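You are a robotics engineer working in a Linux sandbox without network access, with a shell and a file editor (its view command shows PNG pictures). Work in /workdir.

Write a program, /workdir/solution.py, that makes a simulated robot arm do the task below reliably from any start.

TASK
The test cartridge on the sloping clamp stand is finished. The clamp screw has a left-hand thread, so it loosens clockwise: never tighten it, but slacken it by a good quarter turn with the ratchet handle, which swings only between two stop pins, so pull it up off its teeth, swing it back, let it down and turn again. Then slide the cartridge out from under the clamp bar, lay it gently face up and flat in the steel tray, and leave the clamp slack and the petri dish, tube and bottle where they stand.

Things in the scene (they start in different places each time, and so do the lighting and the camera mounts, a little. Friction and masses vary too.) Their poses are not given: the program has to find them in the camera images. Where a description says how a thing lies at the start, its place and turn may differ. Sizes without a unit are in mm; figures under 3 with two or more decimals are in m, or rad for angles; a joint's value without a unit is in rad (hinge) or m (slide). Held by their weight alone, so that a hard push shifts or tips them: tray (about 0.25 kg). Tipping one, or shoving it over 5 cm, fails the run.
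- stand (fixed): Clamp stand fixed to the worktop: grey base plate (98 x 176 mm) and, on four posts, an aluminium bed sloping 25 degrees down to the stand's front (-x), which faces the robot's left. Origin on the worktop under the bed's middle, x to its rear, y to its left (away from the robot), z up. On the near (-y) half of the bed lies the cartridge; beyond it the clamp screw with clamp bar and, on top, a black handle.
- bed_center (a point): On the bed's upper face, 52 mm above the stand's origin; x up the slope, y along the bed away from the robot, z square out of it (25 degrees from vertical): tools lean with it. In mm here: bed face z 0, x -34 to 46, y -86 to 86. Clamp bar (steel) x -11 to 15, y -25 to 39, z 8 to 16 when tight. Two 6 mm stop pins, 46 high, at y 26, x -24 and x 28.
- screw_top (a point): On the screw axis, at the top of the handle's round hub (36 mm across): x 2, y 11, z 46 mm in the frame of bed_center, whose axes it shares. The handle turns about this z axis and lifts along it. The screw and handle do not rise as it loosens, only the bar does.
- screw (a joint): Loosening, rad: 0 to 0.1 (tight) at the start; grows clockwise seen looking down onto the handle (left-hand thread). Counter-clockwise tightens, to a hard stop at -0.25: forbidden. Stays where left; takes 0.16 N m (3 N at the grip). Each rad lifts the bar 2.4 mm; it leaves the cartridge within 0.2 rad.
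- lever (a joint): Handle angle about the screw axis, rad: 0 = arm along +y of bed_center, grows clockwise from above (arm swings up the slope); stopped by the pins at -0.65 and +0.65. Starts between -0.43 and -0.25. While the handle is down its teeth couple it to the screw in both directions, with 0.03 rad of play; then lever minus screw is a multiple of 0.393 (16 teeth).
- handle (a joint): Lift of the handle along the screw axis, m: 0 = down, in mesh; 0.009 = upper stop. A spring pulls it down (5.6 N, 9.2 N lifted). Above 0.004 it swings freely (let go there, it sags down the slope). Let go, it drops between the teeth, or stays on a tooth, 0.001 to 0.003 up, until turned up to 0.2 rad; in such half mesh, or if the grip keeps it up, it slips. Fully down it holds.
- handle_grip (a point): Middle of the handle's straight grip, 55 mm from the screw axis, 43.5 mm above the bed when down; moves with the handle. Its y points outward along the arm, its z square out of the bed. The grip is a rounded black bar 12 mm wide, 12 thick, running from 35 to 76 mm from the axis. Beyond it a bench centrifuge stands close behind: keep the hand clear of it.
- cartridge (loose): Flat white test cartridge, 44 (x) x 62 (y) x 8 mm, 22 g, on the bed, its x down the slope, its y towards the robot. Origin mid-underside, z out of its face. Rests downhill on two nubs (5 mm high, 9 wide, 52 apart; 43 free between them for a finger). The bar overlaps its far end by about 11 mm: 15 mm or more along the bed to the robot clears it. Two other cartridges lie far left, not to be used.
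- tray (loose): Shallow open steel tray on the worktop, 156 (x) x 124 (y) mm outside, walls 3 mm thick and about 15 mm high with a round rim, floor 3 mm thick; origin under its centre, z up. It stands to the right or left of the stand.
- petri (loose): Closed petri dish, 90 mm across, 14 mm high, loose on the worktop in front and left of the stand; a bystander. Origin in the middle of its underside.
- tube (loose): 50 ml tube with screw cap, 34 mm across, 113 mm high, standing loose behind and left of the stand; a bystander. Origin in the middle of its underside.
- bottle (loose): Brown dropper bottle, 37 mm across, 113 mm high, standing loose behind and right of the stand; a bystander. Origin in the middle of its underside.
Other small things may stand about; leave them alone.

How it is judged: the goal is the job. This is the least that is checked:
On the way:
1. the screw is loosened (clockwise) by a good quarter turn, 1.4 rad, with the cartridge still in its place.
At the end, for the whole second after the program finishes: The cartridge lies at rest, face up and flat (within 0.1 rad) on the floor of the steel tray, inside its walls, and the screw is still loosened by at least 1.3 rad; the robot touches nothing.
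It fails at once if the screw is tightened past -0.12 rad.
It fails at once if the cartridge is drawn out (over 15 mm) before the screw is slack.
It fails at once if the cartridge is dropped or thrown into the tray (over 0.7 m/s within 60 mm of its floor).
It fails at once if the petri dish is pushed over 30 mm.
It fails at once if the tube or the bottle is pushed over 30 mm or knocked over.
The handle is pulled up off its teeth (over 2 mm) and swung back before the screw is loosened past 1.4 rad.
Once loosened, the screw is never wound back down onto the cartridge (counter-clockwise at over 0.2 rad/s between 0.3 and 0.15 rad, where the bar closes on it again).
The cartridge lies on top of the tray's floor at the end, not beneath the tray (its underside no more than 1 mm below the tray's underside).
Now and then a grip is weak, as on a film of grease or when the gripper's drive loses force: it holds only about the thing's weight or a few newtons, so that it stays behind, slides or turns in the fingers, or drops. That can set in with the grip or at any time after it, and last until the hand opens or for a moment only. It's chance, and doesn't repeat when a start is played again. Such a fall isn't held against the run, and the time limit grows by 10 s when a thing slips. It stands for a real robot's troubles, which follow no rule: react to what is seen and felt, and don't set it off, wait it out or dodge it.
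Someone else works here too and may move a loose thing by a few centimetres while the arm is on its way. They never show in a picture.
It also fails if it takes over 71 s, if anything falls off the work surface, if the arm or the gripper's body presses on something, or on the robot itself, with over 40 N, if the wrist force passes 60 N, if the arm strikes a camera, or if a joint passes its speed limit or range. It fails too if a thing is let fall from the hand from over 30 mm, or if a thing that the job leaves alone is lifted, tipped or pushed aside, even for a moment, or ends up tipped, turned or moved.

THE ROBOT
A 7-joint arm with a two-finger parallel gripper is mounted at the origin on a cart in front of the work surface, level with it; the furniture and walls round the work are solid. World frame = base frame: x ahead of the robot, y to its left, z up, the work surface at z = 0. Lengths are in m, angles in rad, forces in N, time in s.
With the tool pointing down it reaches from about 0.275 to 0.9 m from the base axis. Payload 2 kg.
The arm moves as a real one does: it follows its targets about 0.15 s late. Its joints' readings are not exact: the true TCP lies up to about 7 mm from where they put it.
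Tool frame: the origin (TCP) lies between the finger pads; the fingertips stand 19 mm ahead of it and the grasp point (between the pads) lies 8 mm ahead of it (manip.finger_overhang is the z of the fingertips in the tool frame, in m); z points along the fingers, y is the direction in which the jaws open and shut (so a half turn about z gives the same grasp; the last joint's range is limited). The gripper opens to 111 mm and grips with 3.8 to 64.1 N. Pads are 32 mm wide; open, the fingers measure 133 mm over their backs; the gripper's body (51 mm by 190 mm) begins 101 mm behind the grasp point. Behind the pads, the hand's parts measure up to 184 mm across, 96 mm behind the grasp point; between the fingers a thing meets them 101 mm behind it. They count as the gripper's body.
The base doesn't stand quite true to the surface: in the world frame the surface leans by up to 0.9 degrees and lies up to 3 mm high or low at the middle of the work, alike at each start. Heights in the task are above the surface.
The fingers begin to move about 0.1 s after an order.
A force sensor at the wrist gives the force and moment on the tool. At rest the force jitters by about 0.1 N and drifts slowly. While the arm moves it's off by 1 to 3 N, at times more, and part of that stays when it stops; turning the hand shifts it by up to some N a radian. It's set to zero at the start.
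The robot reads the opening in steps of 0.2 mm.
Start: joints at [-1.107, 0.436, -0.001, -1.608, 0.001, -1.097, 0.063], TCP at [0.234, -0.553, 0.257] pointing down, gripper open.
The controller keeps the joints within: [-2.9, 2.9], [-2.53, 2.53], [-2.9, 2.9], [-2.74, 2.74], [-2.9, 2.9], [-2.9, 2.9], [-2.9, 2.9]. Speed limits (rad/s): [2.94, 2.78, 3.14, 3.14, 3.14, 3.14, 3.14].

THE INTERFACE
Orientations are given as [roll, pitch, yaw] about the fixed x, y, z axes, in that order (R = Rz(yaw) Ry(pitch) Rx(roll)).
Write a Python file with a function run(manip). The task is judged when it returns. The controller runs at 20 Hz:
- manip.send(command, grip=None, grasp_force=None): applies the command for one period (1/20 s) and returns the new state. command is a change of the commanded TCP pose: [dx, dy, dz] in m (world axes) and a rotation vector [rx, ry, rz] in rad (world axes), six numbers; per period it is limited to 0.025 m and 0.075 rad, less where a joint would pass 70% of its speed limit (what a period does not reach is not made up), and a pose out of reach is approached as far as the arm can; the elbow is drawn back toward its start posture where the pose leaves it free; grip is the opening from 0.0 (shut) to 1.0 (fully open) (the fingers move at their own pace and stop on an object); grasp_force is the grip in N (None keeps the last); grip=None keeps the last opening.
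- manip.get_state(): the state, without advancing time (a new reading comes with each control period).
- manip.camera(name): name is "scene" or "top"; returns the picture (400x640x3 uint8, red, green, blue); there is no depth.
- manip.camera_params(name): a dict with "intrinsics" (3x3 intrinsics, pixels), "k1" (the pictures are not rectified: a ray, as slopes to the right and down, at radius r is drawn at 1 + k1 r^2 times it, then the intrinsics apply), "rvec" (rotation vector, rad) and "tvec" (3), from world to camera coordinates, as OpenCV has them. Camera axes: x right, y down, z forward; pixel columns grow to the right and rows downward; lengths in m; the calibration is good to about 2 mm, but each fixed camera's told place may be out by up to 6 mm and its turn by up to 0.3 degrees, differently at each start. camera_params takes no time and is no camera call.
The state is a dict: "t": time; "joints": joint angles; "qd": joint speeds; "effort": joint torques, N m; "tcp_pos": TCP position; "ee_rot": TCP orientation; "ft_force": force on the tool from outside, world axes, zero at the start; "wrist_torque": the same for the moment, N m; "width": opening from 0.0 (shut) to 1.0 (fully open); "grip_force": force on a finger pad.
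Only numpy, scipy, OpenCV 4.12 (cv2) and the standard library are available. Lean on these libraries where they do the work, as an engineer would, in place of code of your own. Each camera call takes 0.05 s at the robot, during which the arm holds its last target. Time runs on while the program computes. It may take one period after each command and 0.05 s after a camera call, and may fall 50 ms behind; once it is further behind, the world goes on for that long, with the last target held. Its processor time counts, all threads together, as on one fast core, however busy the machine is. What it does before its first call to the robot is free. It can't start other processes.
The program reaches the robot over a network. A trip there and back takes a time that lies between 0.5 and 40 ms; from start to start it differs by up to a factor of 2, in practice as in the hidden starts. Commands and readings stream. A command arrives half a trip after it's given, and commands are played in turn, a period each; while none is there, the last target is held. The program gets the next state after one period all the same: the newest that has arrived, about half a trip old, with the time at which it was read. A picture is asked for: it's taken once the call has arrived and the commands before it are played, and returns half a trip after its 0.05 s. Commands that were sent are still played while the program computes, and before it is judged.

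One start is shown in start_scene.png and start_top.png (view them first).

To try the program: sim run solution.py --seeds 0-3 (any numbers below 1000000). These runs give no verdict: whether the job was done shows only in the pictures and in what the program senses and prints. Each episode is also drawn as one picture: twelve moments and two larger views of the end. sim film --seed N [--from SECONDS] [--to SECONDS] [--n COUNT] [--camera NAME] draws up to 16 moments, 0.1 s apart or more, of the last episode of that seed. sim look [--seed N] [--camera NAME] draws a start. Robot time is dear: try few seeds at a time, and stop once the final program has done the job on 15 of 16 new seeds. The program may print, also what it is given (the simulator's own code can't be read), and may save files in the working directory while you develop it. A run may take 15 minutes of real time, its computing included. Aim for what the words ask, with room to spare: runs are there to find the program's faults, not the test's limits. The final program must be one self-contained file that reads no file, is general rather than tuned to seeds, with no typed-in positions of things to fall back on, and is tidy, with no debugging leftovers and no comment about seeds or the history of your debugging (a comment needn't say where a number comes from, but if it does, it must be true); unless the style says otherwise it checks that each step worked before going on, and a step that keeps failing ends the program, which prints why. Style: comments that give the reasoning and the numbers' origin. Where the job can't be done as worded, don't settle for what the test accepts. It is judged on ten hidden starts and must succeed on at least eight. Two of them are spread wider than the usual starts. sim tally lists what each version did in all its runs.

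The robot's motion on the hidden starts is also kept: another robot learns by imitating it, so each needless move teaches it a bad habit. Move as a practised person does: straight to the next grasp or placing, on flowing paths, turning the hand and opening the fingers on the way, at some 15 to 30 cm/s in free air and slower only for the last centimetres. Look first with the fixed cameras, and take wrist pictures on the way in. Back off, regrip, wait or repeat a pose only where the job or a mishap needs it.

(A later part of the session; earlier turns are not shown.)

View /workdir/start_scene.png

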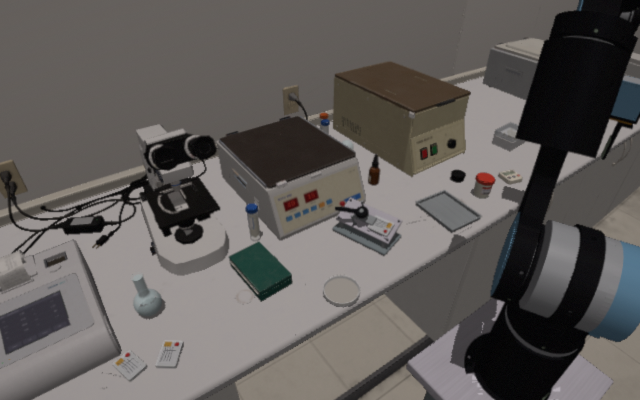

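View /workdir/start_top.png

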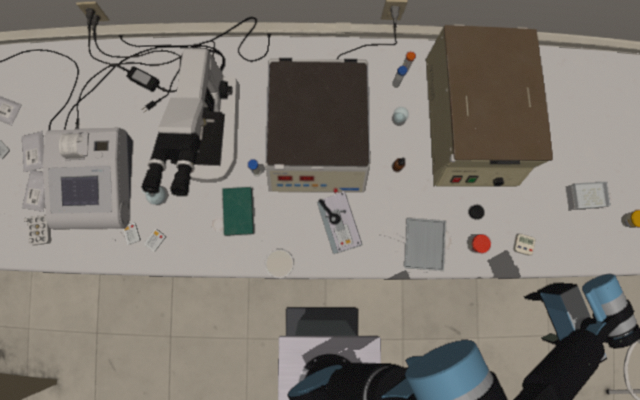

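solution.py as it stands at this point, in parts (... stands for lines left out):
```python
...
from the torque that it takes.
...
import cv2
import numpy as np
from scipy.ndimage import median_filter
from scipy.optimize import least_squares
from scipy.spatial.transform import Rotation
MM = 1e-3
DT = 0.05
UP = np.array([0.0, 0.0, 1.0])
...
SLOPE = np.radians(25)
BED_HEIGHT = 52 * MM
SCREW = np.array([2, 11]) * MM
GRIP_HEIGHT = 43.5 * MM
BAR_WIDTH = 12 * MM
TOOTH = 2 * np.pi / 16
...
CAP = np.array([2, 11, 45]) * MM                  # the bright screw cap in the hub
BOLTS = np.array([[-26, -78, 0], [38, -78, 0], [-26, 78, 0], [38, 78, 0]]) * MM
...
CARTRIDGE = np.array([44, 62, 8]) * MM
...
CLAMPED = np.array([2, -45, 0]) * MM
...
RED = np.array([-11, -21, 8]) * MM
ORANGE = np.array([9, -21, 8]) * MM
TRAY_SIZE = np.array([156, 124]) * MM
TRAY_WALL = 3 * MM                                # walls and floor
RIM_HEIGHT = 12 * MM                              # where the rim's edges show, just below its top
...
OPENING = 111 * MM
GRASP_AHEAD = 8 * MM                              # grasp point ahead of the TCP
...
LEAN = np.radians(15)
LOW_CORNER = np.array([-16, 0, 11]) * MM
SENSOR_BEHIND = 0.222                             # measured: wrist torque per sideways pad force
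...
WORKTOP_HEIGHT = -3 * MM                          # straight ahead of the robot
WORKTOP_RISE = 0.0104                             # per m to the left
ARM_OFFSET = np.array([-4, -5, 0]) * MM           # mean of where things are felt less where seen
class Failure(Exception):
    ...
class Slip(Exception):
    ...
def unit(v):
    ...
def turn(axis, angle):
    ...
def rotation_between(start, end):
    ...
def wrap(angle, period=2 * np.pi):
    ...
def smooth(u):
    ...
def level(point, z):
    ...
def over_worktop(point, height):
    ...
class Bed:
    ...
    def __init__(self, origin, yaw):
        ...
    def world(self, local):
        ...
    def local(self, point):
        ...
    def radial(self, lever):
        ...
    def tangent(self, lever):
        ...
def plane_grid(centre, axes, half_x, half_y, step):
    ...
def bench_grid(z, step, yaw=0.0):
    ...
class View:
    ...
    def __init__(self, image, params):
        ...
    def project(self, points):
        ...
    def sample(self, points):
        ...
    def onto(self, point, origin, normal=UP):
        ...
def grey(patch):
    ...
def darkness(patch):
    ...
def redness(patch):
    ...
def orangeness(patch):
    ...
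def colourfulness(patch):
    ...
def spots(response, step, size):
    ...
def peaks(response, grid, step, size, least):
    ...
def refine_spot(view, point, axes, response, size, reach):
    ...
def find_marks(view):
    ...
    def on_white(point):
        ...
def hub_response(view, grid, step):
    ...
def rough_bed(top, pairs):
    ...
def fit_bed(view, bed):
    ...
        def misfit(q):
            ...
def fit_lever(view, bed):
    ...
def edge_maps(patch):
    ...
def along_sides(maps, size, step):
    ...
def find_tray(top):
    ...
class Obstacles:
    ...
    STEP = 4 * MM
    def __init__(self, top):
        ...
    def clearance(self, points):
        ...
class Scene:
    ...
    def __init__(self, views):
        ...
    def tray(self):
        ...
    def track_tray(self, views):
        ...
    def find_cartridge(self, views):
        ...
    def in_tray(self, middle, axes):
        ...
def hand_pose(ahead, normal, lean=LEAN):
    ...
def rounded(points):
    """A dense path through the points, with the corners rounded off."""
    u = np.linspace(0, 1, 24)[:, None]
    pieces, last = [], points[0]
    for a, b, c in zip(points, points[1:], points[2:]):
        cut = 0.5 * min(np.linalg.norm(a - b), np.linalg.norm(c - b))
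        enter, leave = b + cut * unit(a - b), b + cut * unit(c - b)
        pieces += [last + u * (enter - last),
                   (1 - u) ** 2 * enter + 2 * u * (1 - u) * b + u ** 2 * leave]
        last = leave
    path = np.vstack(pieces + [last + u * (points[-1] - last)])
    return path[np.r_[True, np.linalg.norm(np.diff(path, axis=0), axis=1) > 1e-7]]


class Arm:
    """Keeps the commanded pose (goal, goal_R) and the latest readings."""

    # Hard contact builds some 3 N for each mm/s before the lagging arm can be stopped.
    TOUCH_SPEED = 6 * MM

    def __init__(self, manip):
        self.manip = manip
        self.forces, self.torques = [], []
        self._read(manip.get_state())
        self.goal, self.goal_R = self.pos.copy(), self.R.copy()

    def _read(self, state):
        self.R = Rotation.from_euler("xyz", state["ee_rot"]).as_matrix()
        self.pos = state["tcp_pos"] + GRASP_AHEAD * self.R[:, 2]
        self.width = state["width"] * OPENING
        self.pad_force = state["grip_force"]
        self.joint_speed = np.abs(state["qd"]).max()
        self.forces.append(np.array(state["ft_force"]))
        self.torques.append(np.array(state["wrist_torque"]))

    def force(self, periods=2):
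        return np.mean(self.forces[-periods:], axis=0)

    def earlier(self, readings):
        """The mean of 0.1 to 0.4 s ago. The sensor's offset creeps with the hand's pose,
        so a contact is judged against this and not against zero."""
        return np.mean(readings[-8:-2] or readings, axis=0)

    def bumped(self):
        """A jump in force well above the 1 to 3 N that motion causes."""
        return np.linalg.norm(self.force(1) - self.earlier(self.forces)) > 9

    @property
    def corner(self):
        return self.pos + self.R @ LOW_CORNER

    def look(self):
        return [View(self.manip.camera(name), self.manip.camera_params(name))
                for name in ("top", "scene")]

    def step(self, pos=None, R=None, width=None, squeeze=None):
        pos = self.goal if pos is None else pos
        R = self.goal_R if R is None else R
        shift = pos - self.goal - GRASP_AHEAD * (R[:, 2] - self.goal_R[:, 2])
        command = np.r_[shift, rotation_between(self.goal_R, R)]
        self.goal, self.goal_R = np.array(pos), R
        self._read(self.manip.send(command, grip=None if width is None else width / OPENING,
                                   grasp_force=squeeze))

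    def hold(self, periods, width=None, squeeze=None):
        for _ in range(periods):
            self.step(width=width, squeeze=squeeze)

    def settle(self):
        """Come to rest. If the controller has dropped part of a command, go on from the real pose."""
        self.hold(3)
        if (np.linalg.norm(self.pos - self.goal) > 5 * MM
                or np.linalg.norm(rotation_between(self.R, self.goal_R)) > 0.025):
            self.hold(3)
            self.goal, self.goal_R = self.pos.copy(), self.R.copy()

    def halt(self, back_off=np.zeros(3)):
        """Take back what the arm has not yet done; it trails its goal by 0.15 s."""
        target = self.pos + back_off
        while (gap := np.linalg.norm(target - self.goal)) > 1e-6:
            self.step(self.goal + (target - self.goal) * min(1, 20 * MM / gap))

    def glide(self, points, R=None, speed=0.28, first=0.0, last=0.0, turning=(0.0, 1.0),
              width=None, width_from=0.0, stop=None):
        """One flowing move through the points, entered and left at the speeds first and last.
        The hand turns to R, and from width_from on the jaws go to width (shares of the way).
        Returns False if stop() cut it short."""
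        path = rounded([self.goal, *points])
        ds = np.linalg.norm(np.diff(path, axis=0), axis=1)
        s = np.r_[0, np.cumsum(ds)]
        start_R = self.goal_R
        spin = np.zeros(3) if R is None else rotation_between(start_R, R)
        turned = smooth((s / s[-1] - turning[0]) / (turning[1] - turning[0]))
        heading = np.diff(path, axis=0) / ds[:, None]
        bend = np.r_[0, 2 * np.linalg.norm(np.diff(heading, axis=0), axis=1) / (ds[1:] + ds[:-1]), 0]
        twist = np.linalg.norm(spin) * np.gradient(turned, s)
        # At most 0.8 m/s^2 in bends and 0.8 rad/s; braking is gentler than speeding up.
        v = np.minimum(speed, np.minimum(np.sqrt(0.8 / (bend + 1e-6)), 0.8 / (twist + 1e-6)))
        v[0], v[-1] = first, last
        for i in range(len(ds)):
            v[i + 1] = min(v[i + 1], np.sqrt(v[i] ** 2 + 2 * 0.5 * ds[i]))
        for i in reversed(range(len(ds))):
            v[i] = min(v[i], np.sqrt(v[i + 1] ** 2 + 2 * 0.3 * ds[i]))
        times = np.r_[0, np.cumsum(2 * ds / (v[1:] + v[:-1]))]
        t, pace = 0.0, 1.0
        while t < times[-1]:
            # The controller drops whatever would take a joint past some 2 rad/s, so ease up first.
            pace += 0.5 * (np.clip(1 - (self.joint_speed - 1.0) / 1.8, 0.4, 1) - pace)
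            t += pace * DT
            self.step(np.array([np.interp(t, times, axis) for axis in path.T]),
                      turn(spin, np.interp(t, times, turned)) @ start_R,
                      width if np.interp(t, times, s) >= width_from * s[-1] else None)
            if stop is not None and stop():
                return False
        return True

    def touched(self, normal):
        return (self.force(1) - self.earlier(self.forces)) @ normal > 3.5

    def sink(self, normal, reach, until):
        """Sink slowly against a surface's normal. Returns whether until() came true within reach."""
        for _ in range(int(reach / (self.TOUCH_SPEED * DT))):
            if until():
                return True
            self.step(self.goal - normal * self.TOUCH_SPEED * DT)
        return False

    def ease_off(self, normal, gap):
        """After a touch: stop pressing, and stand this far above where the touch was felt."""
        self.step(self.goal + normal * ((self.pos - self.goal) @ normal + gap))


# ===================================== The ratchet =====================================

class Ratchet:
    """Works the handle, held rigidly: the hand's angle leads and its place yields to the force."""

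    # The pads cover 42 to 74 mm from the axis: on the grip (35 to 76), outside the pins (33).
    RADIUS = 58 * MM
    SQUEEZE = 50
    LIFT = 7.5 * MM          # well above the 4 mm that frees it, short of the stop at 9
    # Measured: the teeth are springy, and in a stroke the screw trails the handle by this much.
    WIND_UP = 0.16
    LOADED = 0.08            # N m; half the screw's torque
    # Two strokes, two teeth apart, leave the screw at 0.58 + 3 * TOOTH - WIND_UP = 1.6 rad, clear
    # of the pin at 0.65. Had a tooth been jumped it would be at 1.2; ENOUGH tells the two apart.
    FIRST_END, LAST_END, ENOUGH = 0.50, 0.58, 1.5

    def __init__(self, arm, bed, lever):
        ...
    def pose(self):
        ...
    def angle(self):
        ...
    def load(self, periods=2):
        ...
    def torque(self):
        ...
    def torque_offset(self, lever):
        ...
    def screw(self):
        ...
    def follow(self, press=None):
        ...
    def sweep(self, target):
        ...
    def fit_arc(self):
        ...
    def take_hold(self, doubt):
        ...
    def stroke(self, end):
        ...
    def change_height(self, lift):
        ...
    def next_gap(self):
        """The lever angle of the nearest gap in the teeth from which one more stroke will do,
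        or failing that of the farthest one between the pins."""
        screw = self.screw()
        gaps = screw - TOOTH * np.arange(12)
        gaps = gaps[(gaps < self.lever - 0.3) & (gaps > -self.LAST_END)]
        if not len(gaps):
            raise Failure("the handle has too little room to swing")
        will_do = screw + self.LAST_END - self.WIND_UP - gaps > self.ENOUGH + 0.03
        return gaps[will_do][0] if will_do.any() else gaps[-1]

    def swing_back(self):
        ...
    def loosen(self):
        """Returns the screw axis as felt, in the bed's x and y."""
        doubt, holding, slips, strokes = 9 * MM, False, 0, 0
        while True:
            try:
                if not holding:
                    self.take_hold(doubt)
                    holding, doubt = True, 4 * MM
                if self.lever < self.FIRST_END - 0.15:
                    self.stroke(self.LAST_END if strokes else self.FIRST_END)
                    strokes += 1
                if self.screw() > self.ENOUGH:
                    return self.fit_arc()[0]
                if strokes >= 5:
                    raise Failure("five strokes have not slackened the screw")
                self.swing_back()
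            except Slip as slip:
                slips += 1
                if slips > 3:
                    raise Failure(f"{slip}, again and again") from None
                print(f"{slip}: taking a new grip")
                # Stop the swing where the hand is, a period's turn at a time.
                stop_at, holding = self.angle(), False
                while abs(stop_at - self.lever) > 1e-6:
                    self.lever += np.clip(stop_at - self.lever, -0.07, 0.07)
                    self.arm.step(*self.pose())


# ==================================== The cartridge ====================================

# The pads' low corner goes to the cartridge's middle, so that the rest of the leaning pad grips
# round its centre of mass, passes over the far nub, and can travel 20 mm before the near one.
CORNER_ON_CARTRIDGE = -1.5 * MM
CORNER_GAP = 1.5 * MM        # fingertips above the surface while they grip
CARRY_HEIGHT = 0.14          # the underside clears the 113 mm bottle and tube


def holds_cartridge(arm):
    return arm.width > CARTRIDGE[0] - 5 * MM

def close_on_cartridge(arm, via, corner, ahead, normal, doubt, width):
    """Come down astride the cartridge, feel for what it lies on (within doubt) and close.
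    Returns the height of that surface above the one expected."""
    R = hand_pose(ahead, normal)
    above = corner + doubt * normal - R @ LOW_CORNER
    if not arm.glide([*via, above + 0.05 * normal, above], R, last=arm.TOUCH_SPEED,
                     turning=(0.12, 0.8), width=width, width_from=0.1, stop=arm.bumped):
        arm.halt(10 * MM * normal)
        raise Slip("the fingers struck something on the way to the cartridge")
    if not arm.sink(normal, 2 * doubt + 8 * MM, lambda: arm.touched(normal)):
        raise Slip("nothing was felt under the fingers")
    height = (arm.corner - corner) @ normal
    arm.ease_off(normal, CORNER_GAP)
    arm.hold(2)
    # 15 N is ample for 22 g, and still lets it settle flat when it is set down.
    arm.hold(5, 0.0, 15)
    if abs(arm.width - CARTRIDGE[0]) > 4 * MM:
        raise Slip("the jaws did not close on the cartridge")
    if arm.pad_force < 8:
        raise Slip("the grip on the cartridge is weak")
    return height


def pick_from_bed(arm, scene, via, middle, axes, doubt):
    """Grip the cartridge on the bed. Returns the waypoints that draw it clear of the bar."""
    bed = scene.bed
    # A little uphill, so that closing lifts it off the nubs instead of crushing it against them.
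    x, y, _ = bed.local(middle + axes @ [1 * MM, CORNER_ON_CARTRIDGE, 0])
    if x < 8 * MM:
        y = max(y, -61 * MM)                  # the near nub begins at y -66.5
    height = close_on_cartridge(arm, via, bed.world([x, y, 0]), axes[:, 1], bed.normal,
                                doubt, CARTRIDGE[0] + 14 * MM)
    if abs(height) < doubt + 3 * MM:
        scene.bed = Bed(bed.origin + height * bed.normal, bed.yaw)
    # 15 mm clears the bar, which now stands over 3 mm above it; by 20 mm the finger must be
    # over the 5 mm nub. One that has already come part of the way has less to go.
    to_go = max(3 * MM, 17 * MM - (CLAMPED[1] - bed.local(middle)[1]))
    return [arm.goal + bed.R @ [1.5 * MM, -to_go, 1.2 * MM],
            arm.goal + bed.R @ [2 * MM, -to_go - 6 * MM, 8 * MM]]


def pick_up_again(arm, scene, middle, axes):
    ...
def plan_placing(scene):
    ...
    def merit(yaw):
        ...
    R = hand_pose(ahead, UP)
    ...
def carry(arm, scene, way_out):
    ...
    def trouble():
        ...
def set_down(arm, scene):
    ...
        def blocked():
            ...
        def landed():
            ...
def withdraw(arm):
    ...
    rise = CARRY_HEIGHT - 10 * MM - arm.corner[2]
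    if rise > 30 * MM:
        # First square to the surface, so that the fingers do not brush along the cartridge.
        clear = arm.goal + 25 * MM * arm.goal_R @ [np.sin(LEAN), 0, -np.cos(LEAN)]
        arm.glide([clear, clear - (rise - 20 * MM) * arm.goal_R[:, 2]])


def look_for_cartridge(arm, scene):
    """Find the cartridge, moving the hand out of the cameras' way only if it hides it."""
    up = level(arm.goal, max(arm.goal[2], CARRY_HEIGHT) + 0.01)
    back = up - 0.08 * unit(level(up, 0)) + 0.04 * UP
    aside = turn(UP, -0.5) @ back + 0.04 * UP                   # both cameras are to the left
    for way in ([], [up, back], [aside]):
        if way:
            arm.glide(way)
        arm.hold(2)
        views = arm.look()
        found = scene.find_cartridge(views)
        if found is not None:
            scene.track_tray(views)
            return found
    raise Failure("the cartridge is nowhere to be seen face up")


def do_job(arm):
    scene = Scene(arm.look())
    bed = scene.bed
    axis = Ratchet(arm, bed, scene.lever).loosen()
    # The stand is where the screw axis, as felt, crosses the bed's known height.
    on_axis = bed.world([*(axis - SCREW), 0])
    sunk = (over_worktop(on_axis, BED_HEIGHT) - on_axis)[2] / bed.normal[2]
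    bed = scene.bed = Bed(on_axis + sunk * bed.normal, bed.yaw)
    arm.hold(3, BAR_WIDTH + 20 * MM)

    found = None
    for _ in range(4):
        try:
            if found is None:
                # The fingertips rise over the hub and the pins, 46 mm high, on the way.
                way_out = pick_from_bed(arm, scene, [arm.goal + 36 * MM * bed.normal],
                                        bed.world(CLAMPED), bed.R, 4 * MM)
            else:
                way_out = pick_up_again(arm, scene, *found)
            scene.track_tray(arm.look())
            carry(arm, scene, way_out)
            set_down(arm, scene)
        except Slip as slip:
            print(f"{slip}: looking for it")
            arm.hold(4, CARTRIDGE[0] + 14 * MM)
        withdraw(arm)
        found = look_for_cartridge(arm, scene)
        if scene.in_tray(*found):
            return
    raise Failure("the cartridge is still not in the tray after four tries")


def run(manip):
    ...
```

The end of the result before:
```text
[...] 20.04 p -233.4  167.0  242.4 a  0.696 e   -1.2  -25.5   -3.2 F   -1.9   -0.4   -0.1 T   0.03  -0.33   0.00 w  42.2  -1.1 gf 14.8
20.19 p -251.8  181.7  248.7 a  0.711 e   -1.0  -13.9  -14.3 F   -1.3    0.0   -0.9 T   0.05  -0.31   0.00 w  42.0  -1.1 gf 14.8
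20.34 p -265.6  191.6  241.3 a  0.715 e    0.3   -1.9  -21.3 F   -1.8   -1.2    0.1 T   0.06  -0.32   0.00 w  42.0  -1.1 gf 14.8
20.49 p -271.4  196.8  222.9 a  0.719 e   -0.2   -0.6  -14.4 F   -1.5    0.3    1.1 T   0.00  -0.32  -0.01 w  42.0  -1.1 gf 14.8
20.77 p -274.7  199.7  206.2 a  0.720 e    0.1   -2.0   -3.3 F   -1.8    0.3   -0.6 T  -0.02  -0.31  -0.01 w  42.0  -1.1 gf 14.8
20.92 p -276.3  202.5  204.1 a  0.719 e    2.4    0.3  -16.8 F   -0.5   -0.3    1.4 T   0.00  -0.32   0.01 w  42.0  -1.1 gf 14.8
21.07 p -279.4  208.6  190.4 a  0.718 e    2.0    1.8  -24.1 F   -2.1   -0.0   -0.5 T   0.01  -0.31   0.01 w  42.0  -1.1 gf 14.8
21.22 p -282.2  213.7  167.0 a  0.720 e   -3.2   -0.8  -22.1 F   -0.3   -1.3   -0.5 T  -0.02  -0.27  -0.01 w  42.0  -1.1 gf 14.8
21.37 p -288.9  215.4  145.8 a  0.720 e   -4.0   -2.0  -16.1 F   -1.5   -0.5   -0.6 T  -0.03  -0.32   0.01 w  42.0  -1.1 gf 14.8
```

```bash
cd /workdir; python3 - <<'E'
s=open('solution.py').read()
def rep(a,b):
    global s
    assert s.count(a)==1,a
    s=s.replace(a,b)
rep("CORNER_GAP = 1.5 * MM ","CORNER_GAP = 1.0 * MM ")
rep("-to_go, 1.2 * MM]","-to_go, 2 * MM]")
rep("    if not arm.sink(normal, 2 * doubt + 8 * MM, lambda: arm.touched(normal)):","    # The open pads' own sensor is free of the wrist's noise, and so speaks first.\n    if not arm.sink(normal, 2 * doubt + 8 * MM, lambda: arm.pad_force > 0.3 or arm.touched(normal)):")
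open('solution.py','w').write(s)
E
cat > fault.py <<'E'

# test harness only: weak handle grip (as grease: pad reading spoofed) and a cartridge drop
F=dict(h=None,c=None)
def _after(cls,name,key,n):
    f=getattr(cls,name) if cls else globals()[name]
    def g(*a,**k):
        if F[key] is None: F[key]=n
        return f(*a,**k)
    setattr(cls,name,g) if cls else globals().__setitem__(name,g)
_send=Rec.send
def send(s,c,grip=None,grasp_force=None):
    weak=False
    if isinstance(F['h'],int):
        F['h']-=1
        if F['h']<0:
            if grip is not None and grip>.2: F['h']='done'
            else: grasp_force=3.8;weak=True
            if F['h']==-1: print('   inject handle',s.m.get_state()['t'])
    if isinstance(F['c'],int):
        F['c']-=1
        if F['c']==-1: grip=.43;print('   inject drop',s.m.get_state()['t'])
        if F['c']==-3: grip=0.;F['c']='done'
    st=_send(s,c,grip,grasp_force)
    return dict(st,grip_force=50.) if weak else st
Rec.send=send
_wrap(None,'look_for_cartridge',lambda r,*a:'%s %s'%(_r(r[0]),np.round(r[1][:,1],2)))
E
cat > gof.sh <<'E'
cd /workdir; (cat solution.py dbg.py rec.py fault.py; echo "_after(Ratchet,'swing_back','h',$2);_after(None,'carry','c',$3)") > x.py; sim run x.py --seeds $1 | grep -v '^1 run\|printed:\|track_tray'
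E
sh gof.sh 5 25 38; sh gof.sh 8 0 7
```

```text
seed 5: ran (36.04 s, 0.27 s of it while the program computed)
  peaks (forces smoothed over 0.04 s; joint_speed as a share of its limit): {'wrist_N': 15.8, 'joint_speed': 0.59}
     0.31 __init__ bed [514.5  31.3  49.4] yaw 5.9 lever -0.34 top-scene [-8.3  1.   0. ]
     6.36 take_hold lever -0.29 centre [ 1.5 10.8 41.5]
     7.91 stroke lever 0.50 screw 0.72 endM 0.16 arc [-0.9 -2.1] r 59.5
     8.46 next_gap -0.45 screw 0.73
       inject handle 9.1583
    the handle dropped on the way back: taking a new grip
    11.06 take_hold lever 0.28 centre [ 3.   9.4 41.4]
    11.76 stroke lever 0.58 screw 0.87 endM 0.18 arc [ 0.1 -0.8] r 59.5
    12.31 next_gap -0.29 screw 0.89
    16.56 stroke lever 0.58 screw 1.66 endM 0.15 arc [-1.  -2.6] r 60.9
    19.36 sink True corner [466.   23.9  50.9]
    19.76 close_on_cartridge height -0.1 at [466.   24.6  51.9]
       inject drop 21.775
    the cartridge slipped out: looking for it
    22.75 look_for_cartridge [ 409.2 -143.1   -1.3] [ 0.79  0.61 -0.  ]
    22.75 in_tray False [-32.2 106.1   1.3]
    28.55 sink True corner [ 408.1 -144.8   -4.6]
    28.60 ease_off vs planned [-45.2 107.   -3.2]
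    28.95 close_on_cartridge height -9.3 at [ 408.  -144.4   -3.4]
    32.85 sink True corner [ 451.1 -245.7   -2.4]
    32.90 ease_off vs planned [ 0.4 -0.6 -0.8]
    34.67 look_for_cartridge [ 457.6 -253.7   -2.3] [ 1.   -0.03  0.  ]
    34.67 in_tray True [ 5.2 -8.6  0.3]
    done: the clamp is slack and the cartridge lies in the tray
    log 15
seed 5 drawn, picture: /workdir/pics/film_34_5.png
seed 8: ran (26.17 s, 0.24 s of it while the program computed)
  peaks (forces smoothed over 0.04 s; joint_speed as a share of its limit): {'wrist_N': 14.43, 'joint_speed': 0.27}; upsets: ['tray was moved 16 mm at 20.6 s']
     0.30 __init__ bed [488.6  37.   49.4] yaw 7.5 lever -0.32 top-scene [-10.1   2.8   0. ]
     6.30 take_hold lever -0.27 centre [-1.3  9.9 41.5]
     7.80 stroke lever 0.50 screw 0.53 endM -0.06 arc [-3.4 -3.5] r 60.0
       inject handle 7.8
     8.35 next_gap -0.25 screw 0.53
    11.85 stroke lever 0.58 screw 1.15 endM 0.16 arc [-3.7 -3.6] r 59.6
    12.40 next_gap -0.01 screw 1.17
    15.20 stroke lever 0.58 screw 1.55 endM 0.16 arc [-3.5 -4.1] r 59.7
    18.00 sink True corner [438.6  30.9  51. ]
    18.40 close_on_cartridge height -0.0 at [438.5  31.5  52. ]
       inject drop 18.875
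    23.04 sink True corner [479.  345.8   6. ]
    23.09 ease_off vs planned [ 0.6 -0.   1.5]
    24.81 look_for_cartridge [479.4 347.5   3.8] [ 0.99 -0.1   0.  ]
    24.81 in_tray True [-21.4  -3.1   0.3]
    done: the clamp is slack and the cartridge lies in the tray
    log 16
seed 8 drawn, picture: /workdir/pics/film_35_8.png
```

```bash
cd /workdir; python3 plot.py 15 5.5 17; cp z.png z1.png; python3 plot.py 16 5.5 15.5; sim film --seed 5 --from 21.5 --to 35 --n 16
```

View /workdir/z1.png

View /workdir/z.png

```text
picture: /workdir/pics/part_0_5.png
```

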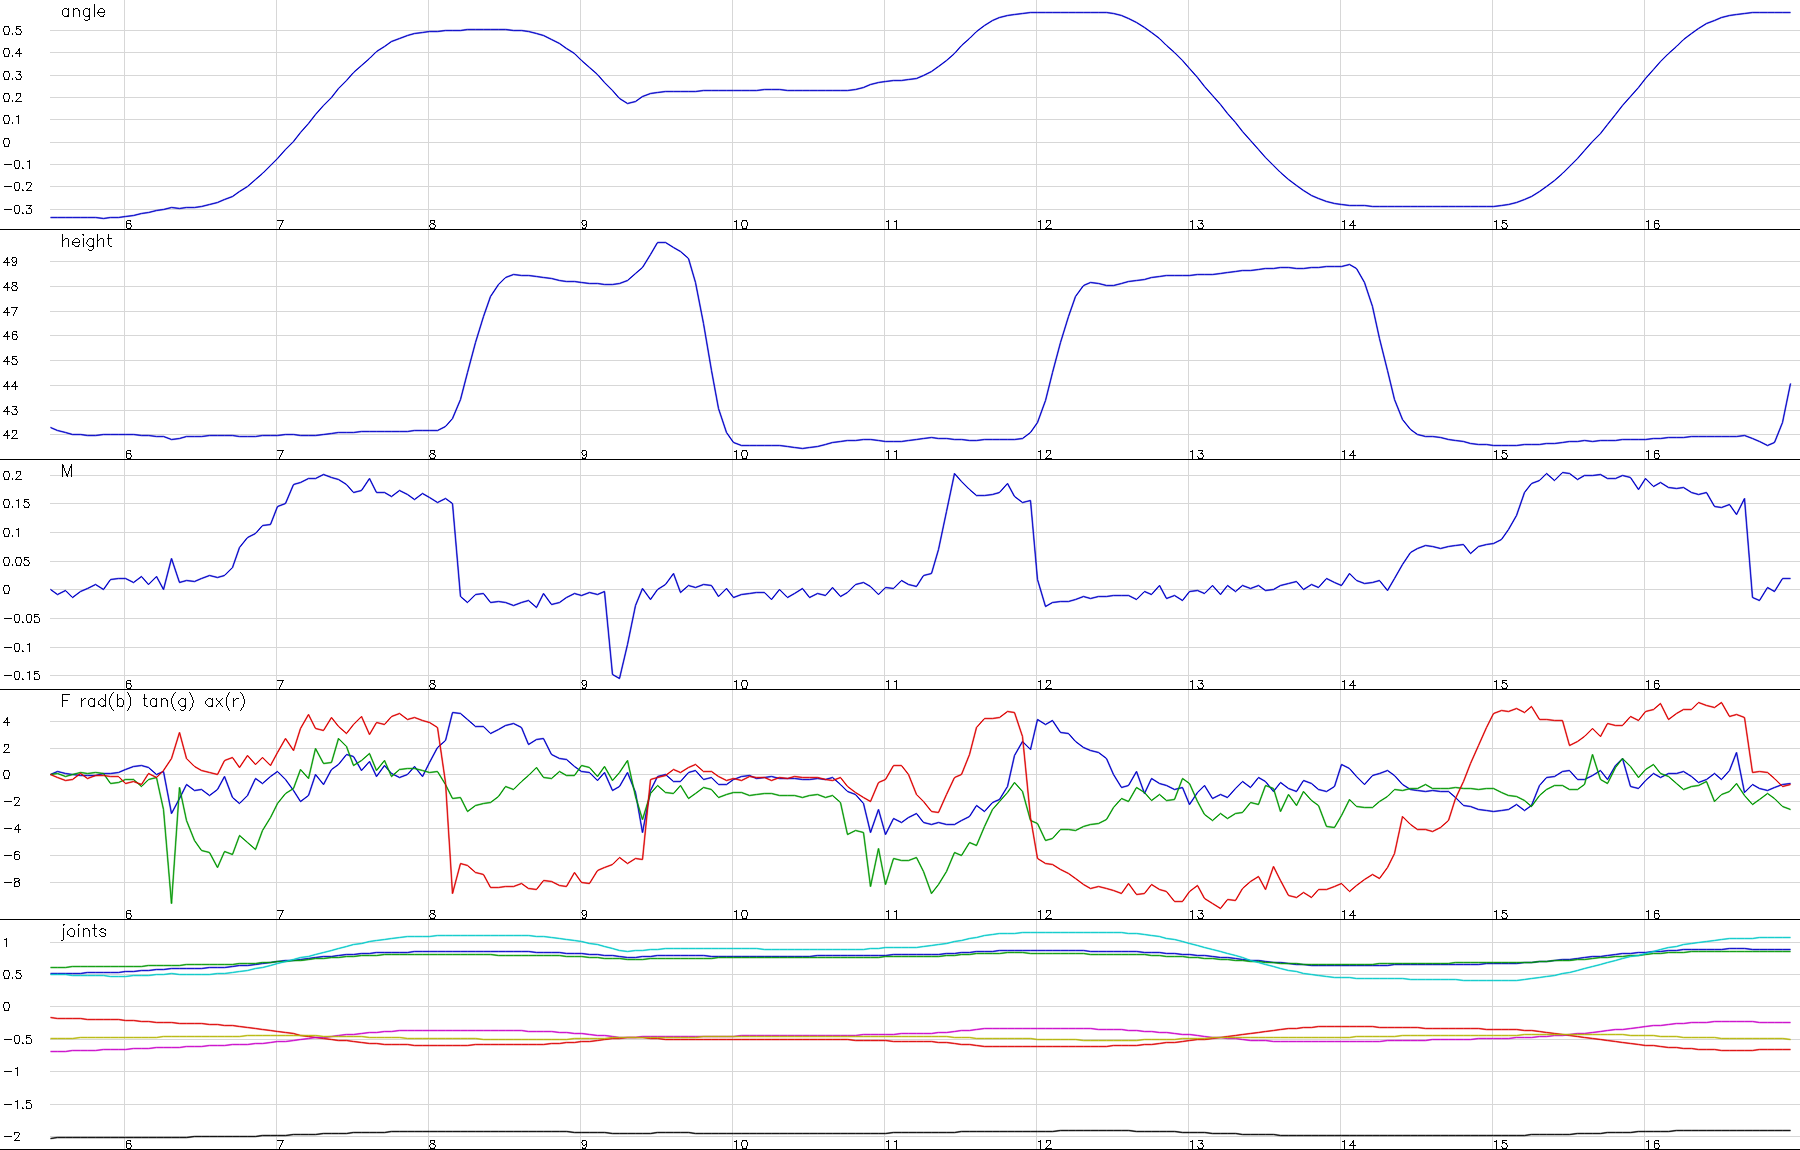

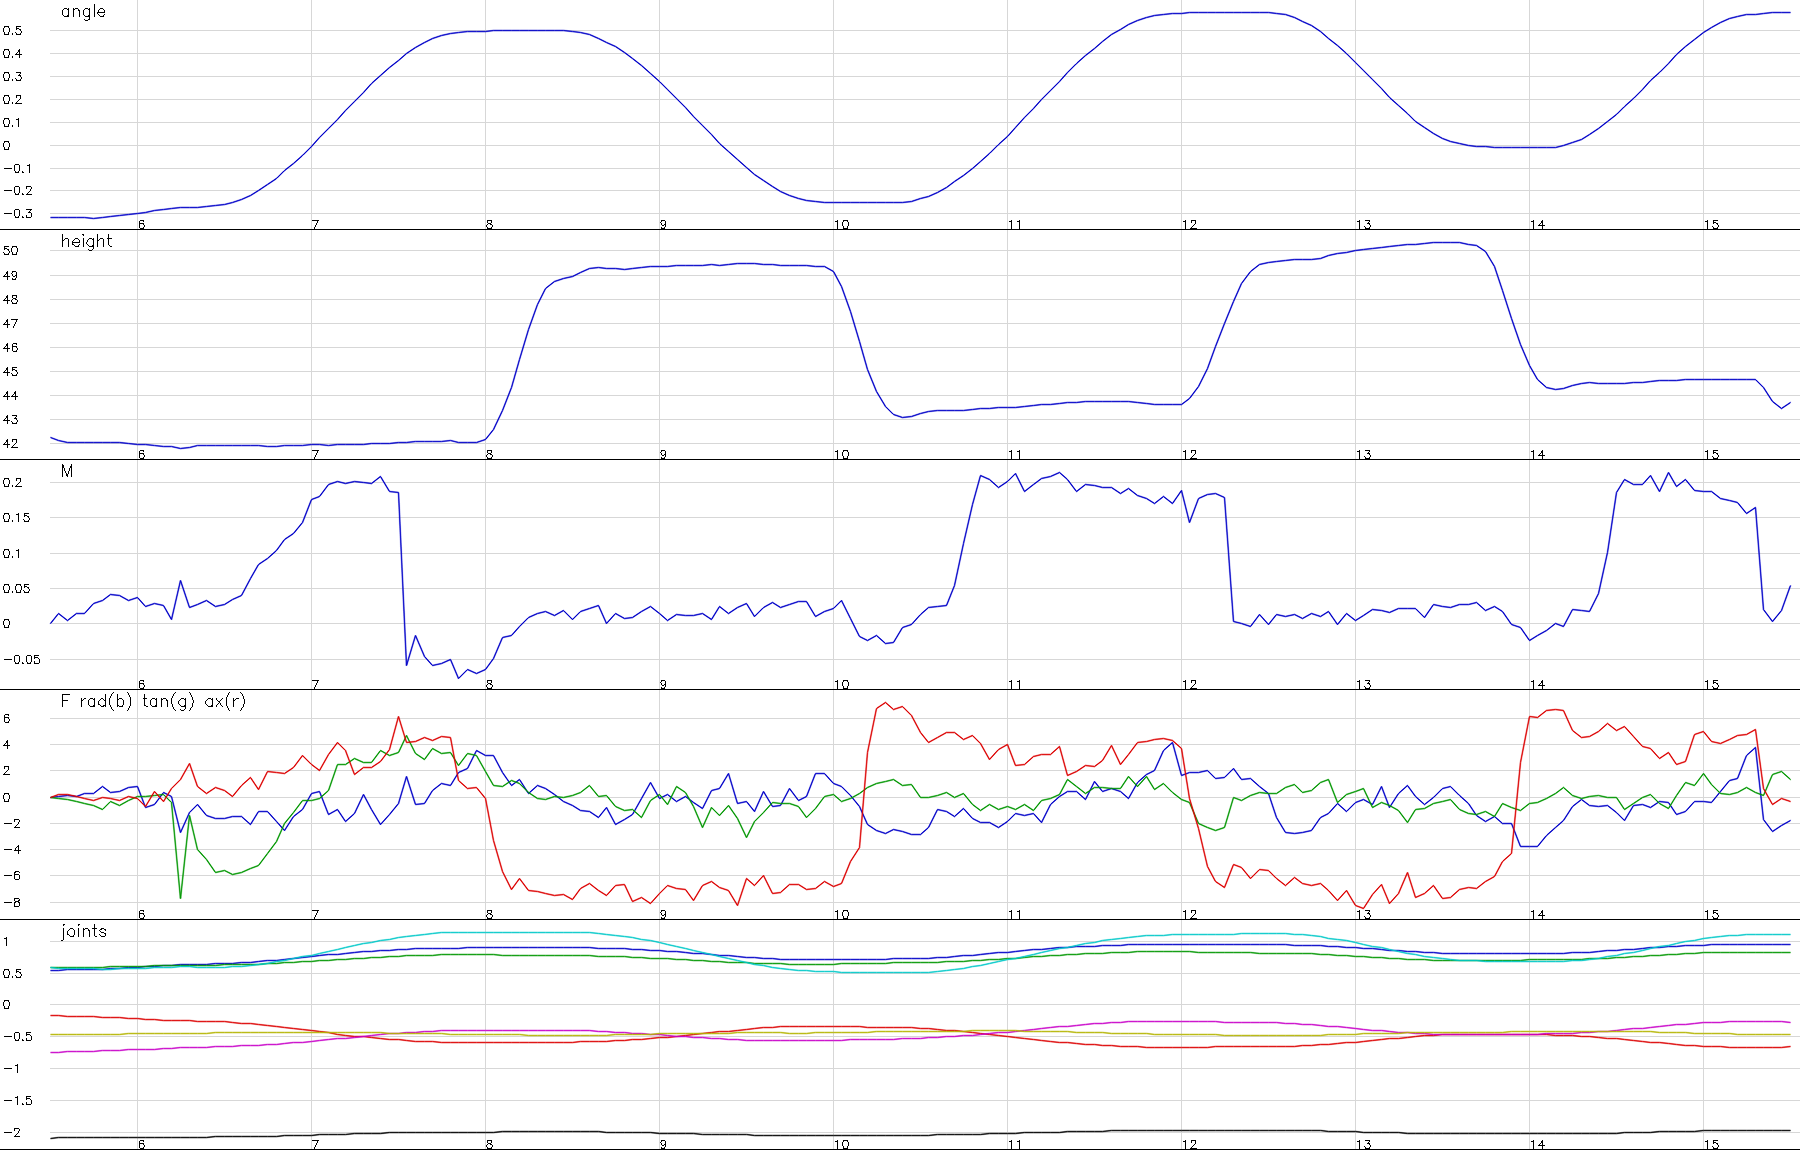

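```bash
cd /workdir; python3 - <<'E'
s=open('solution.py').read()
def rep(a,b):
    global s
    assert s.count(a)==1,a
    s=s.replace(a,b)
rep('''    FIRST_END, LAST_END, ENOUGH = 0.50, 0.58, 1.5
''','''    # The first stroke is no longer than it takes to bring the second gap back within reach.
    FIRST_END, LAST_END, ENOUGH = 0.33, 0.58, 1.5
''')
rep("(gaps > -self.LAST_END)]","(gaps > -self.LAST_END - 0.07)]       # the teeth give")
rep("        return gaps[will_do][0] if will_do.any() else gaps[-1]","        return max(gaps[will_do][0] if will_do.any() else gaps[-1], -self.LAST_END)")
rep('''                if self.lever < self.FIRST_END - 0.15:
                    self.stroke(self.LAST_END if strokes else self.FIRST_END)
''','''                end = self.LAST_END if strokes else self.FIRST_END
                if self.lever < end - 0.1:
                    self.stroke(end)
''')
open('solution.py','w').write(s)
E
sed -i 's/grasp_force=3.8;weak=True/grasp_force=3.8;weak=True/; s/if F\[.c.\]==-3:/if F["c"]==-7:/' fault.py
sh gof.sh 8 9999 7;  sh gof.sh 13 9999 14; sh gof.sh 9 9999 36
```

View /workdir/pics/part_0_5.png

```text
seed 8: ran (29.0 s, 0.23 s of it while the program computed)
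  peaks (forces smoothed over 0.04 s; joint_speed as a share of its limit): {'wrist_N': 15.38, 'joint_speed': 0.27}; upsets: ['tray was moved 16 mm at 22.9 s']
     0.28 __init__ bed [488.6  37.   49.4] yaw 7.5 lever -0.32 top-scene [-10.1   2.8   0. ]
     6.28 take_hold lever -0.27 centre [-1.3  9.9 41.5]
     7.48 stroke lever 0.33 screw 0.55 endM 0.16 arc [-3.4 -3.3] r 59.8
     8.03 next_gap -0.58 screw 0.56
    12.73 stroke lever 0.58 screw 1.59 endM 0.17 arc [-3.5 -3.9] r 60.6
    15.48 sink True corner [438.7  30.9  51.2]
    15.88 close_on_cartridge height 0.2 at [438.6  31.5  52.2]
       inject drop 16.3583
    the cartridge slipped out: looking for it
    18.38 look_for_cartridge [423.9  30.5  50.5] [ 0.98  0.18 -0.02]
    18.38 in_tray False [ -37.6 -307.3   46.8]
    20.52 sink True corner [424.2  28.9  51.3]
    20.57 ease_off vs planned [ -55.3 -295.1   44.7]
    20.93 close_on_cartridge height 0.0 at [424.   29.5  51.6]
    25.86 sink True corner [479.  345.4   2.2]
    25.91 ease_off vs planned [ 0.7 -0.4 -2.5]
    27.63 look_for_cartridge [475.5 347.2   4.1] [ 0.99 -0.16  0.  ]
    27.63 in_tray True [-25.3  -4.2   0.4]
    done: the clamp is slack and the cartridge lies in the tray
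    log 17
seed 8 drawn, picture: /workdir/pics/film_36_8.png
seed 13: ran (29.0 s, 0.26 s of it while the program computed)
  peaks (forces smoothed over 0.04 s; joint_speed as a share of its limit): {'wrist_N': 13.86, 'joint_speed': 0.52}; upsets: ['tray was moved 32 mm at 2.1 s']
     0.27 __init__ bed [515.6  36.8  49.4] yaw 5.2 lever -0.33 top-scene [3.3 5.2 0.1]
     6.37 take_hold lever -0.28 centre [ 2.4 11.1 41.5]
     7.62 stroke lever 0.33 screw 0.55 endM 0.13 arc [-1.  -1.4] r 58.8
     8.17 next_gap -0.58 screw 0.56
    13.02 stroke lever 0.58 screw 1.62 endM 0.10 arc [-1.  -2.2] r 59.6
    15.82 sink True corner [467.5  30.   50.7]
    16.22 close_on_cartridge height -0.3 at [467.6  30.7  51.7]
       inject drop 17.0417
    the cartridge slipped out: looking for it
    18.27 look_for_cartridge [445.3  29.5  50. ] [1.   0.08 0.01]
    18.27 in_tray False [-46.5 293.1  52.7]
    20.37 sink True corner [452.8  28.7  50.9]
    20.42 ease_off vs planned [ -7.2 303.8  51.2]
    20.77 close_on_cartridge height 0.2 at [452.7  28.3  51.7]
    25.82 sink True corner [ 459.7 -267.1   -3.9]
    25.87 ease_off vs planned [ 0.3 -0.6 -2.4]
    27.64 look_for_cartridge [ 452.4 -273.6   -2.4] [ 0.99 -0.16  0.  ]
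    27.64 in_tray True [-7.8 -7.8  0.1]
    done: the clamp is slack and the cartridge lies in the tray
    log 18
seed 13 drawn, picture: /workdir/pics/film_37_13.png
seed 9: ran (32.82 s, 0.3 s of it while the program computed)
  peaks (forces smoothed over 0.04 s; joint_speed as a share of its limit): {'wrist_N': 13.99, 'joint_speed': 0.33}; upsets: ['tray was moved 22 mm at 18.7 s']
     0.29 __init__ bed [516.  -28.4  48.8] yaw 18.4 lever -0.32 top-scene [8.8 0.3 0. ]
     6.49 take_hold lever -0.27 centre [ 3.4 11.5 41.5]
     7.74 stroke lever 0.33 screw 0.55 endM 0.20 arc [ 0.8 -2.6] r 60.3
     8.29 next_gap -0.58 screw 0.56
    13.09 stroke lever 0.58 screw 1.62 endM 0.19 arc [ 0.9 -3.3] r 61.1
    15.89 sink True corner [470.2 -48.3  50.2]
    16.29 close_on_cartridge height -0.0 at [469.5 -48.5  51.1]
       inject drop 18.2083
    the cartridge slipped out: looking for it
    19.43 look_for_cartridge [463.9 156.6   1.8] [ 1.    0.06 -0.  ]
    19.43 in_tray False [  15.2 -150.2   -1.4]
    25.07 sink True corner [462.6 156.1  -2.4]
    25.12 ease_off vs planned [  -2.6 -156.    -6.8]
    25.48 close_on_cartridge height -10.2 at [462.1 155.8  -1.5]
    29.68 sink True corner [447.5 306.4   2.6]
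    29.73 ease_off vs planned [ 0.4 -0.4 -1.7]
    31.45 look_for_cartridge [450.2 306.2   3.4] [ 1.   -0.01  0.  ]
    31.45 in_tray True [ 1.5 -0.6  0.1]
    done: the clamp is slack and the cartridge lies in the tray
    log 19
seed 9 drawn, picture: /workdir/pics/film_38_9.png
```

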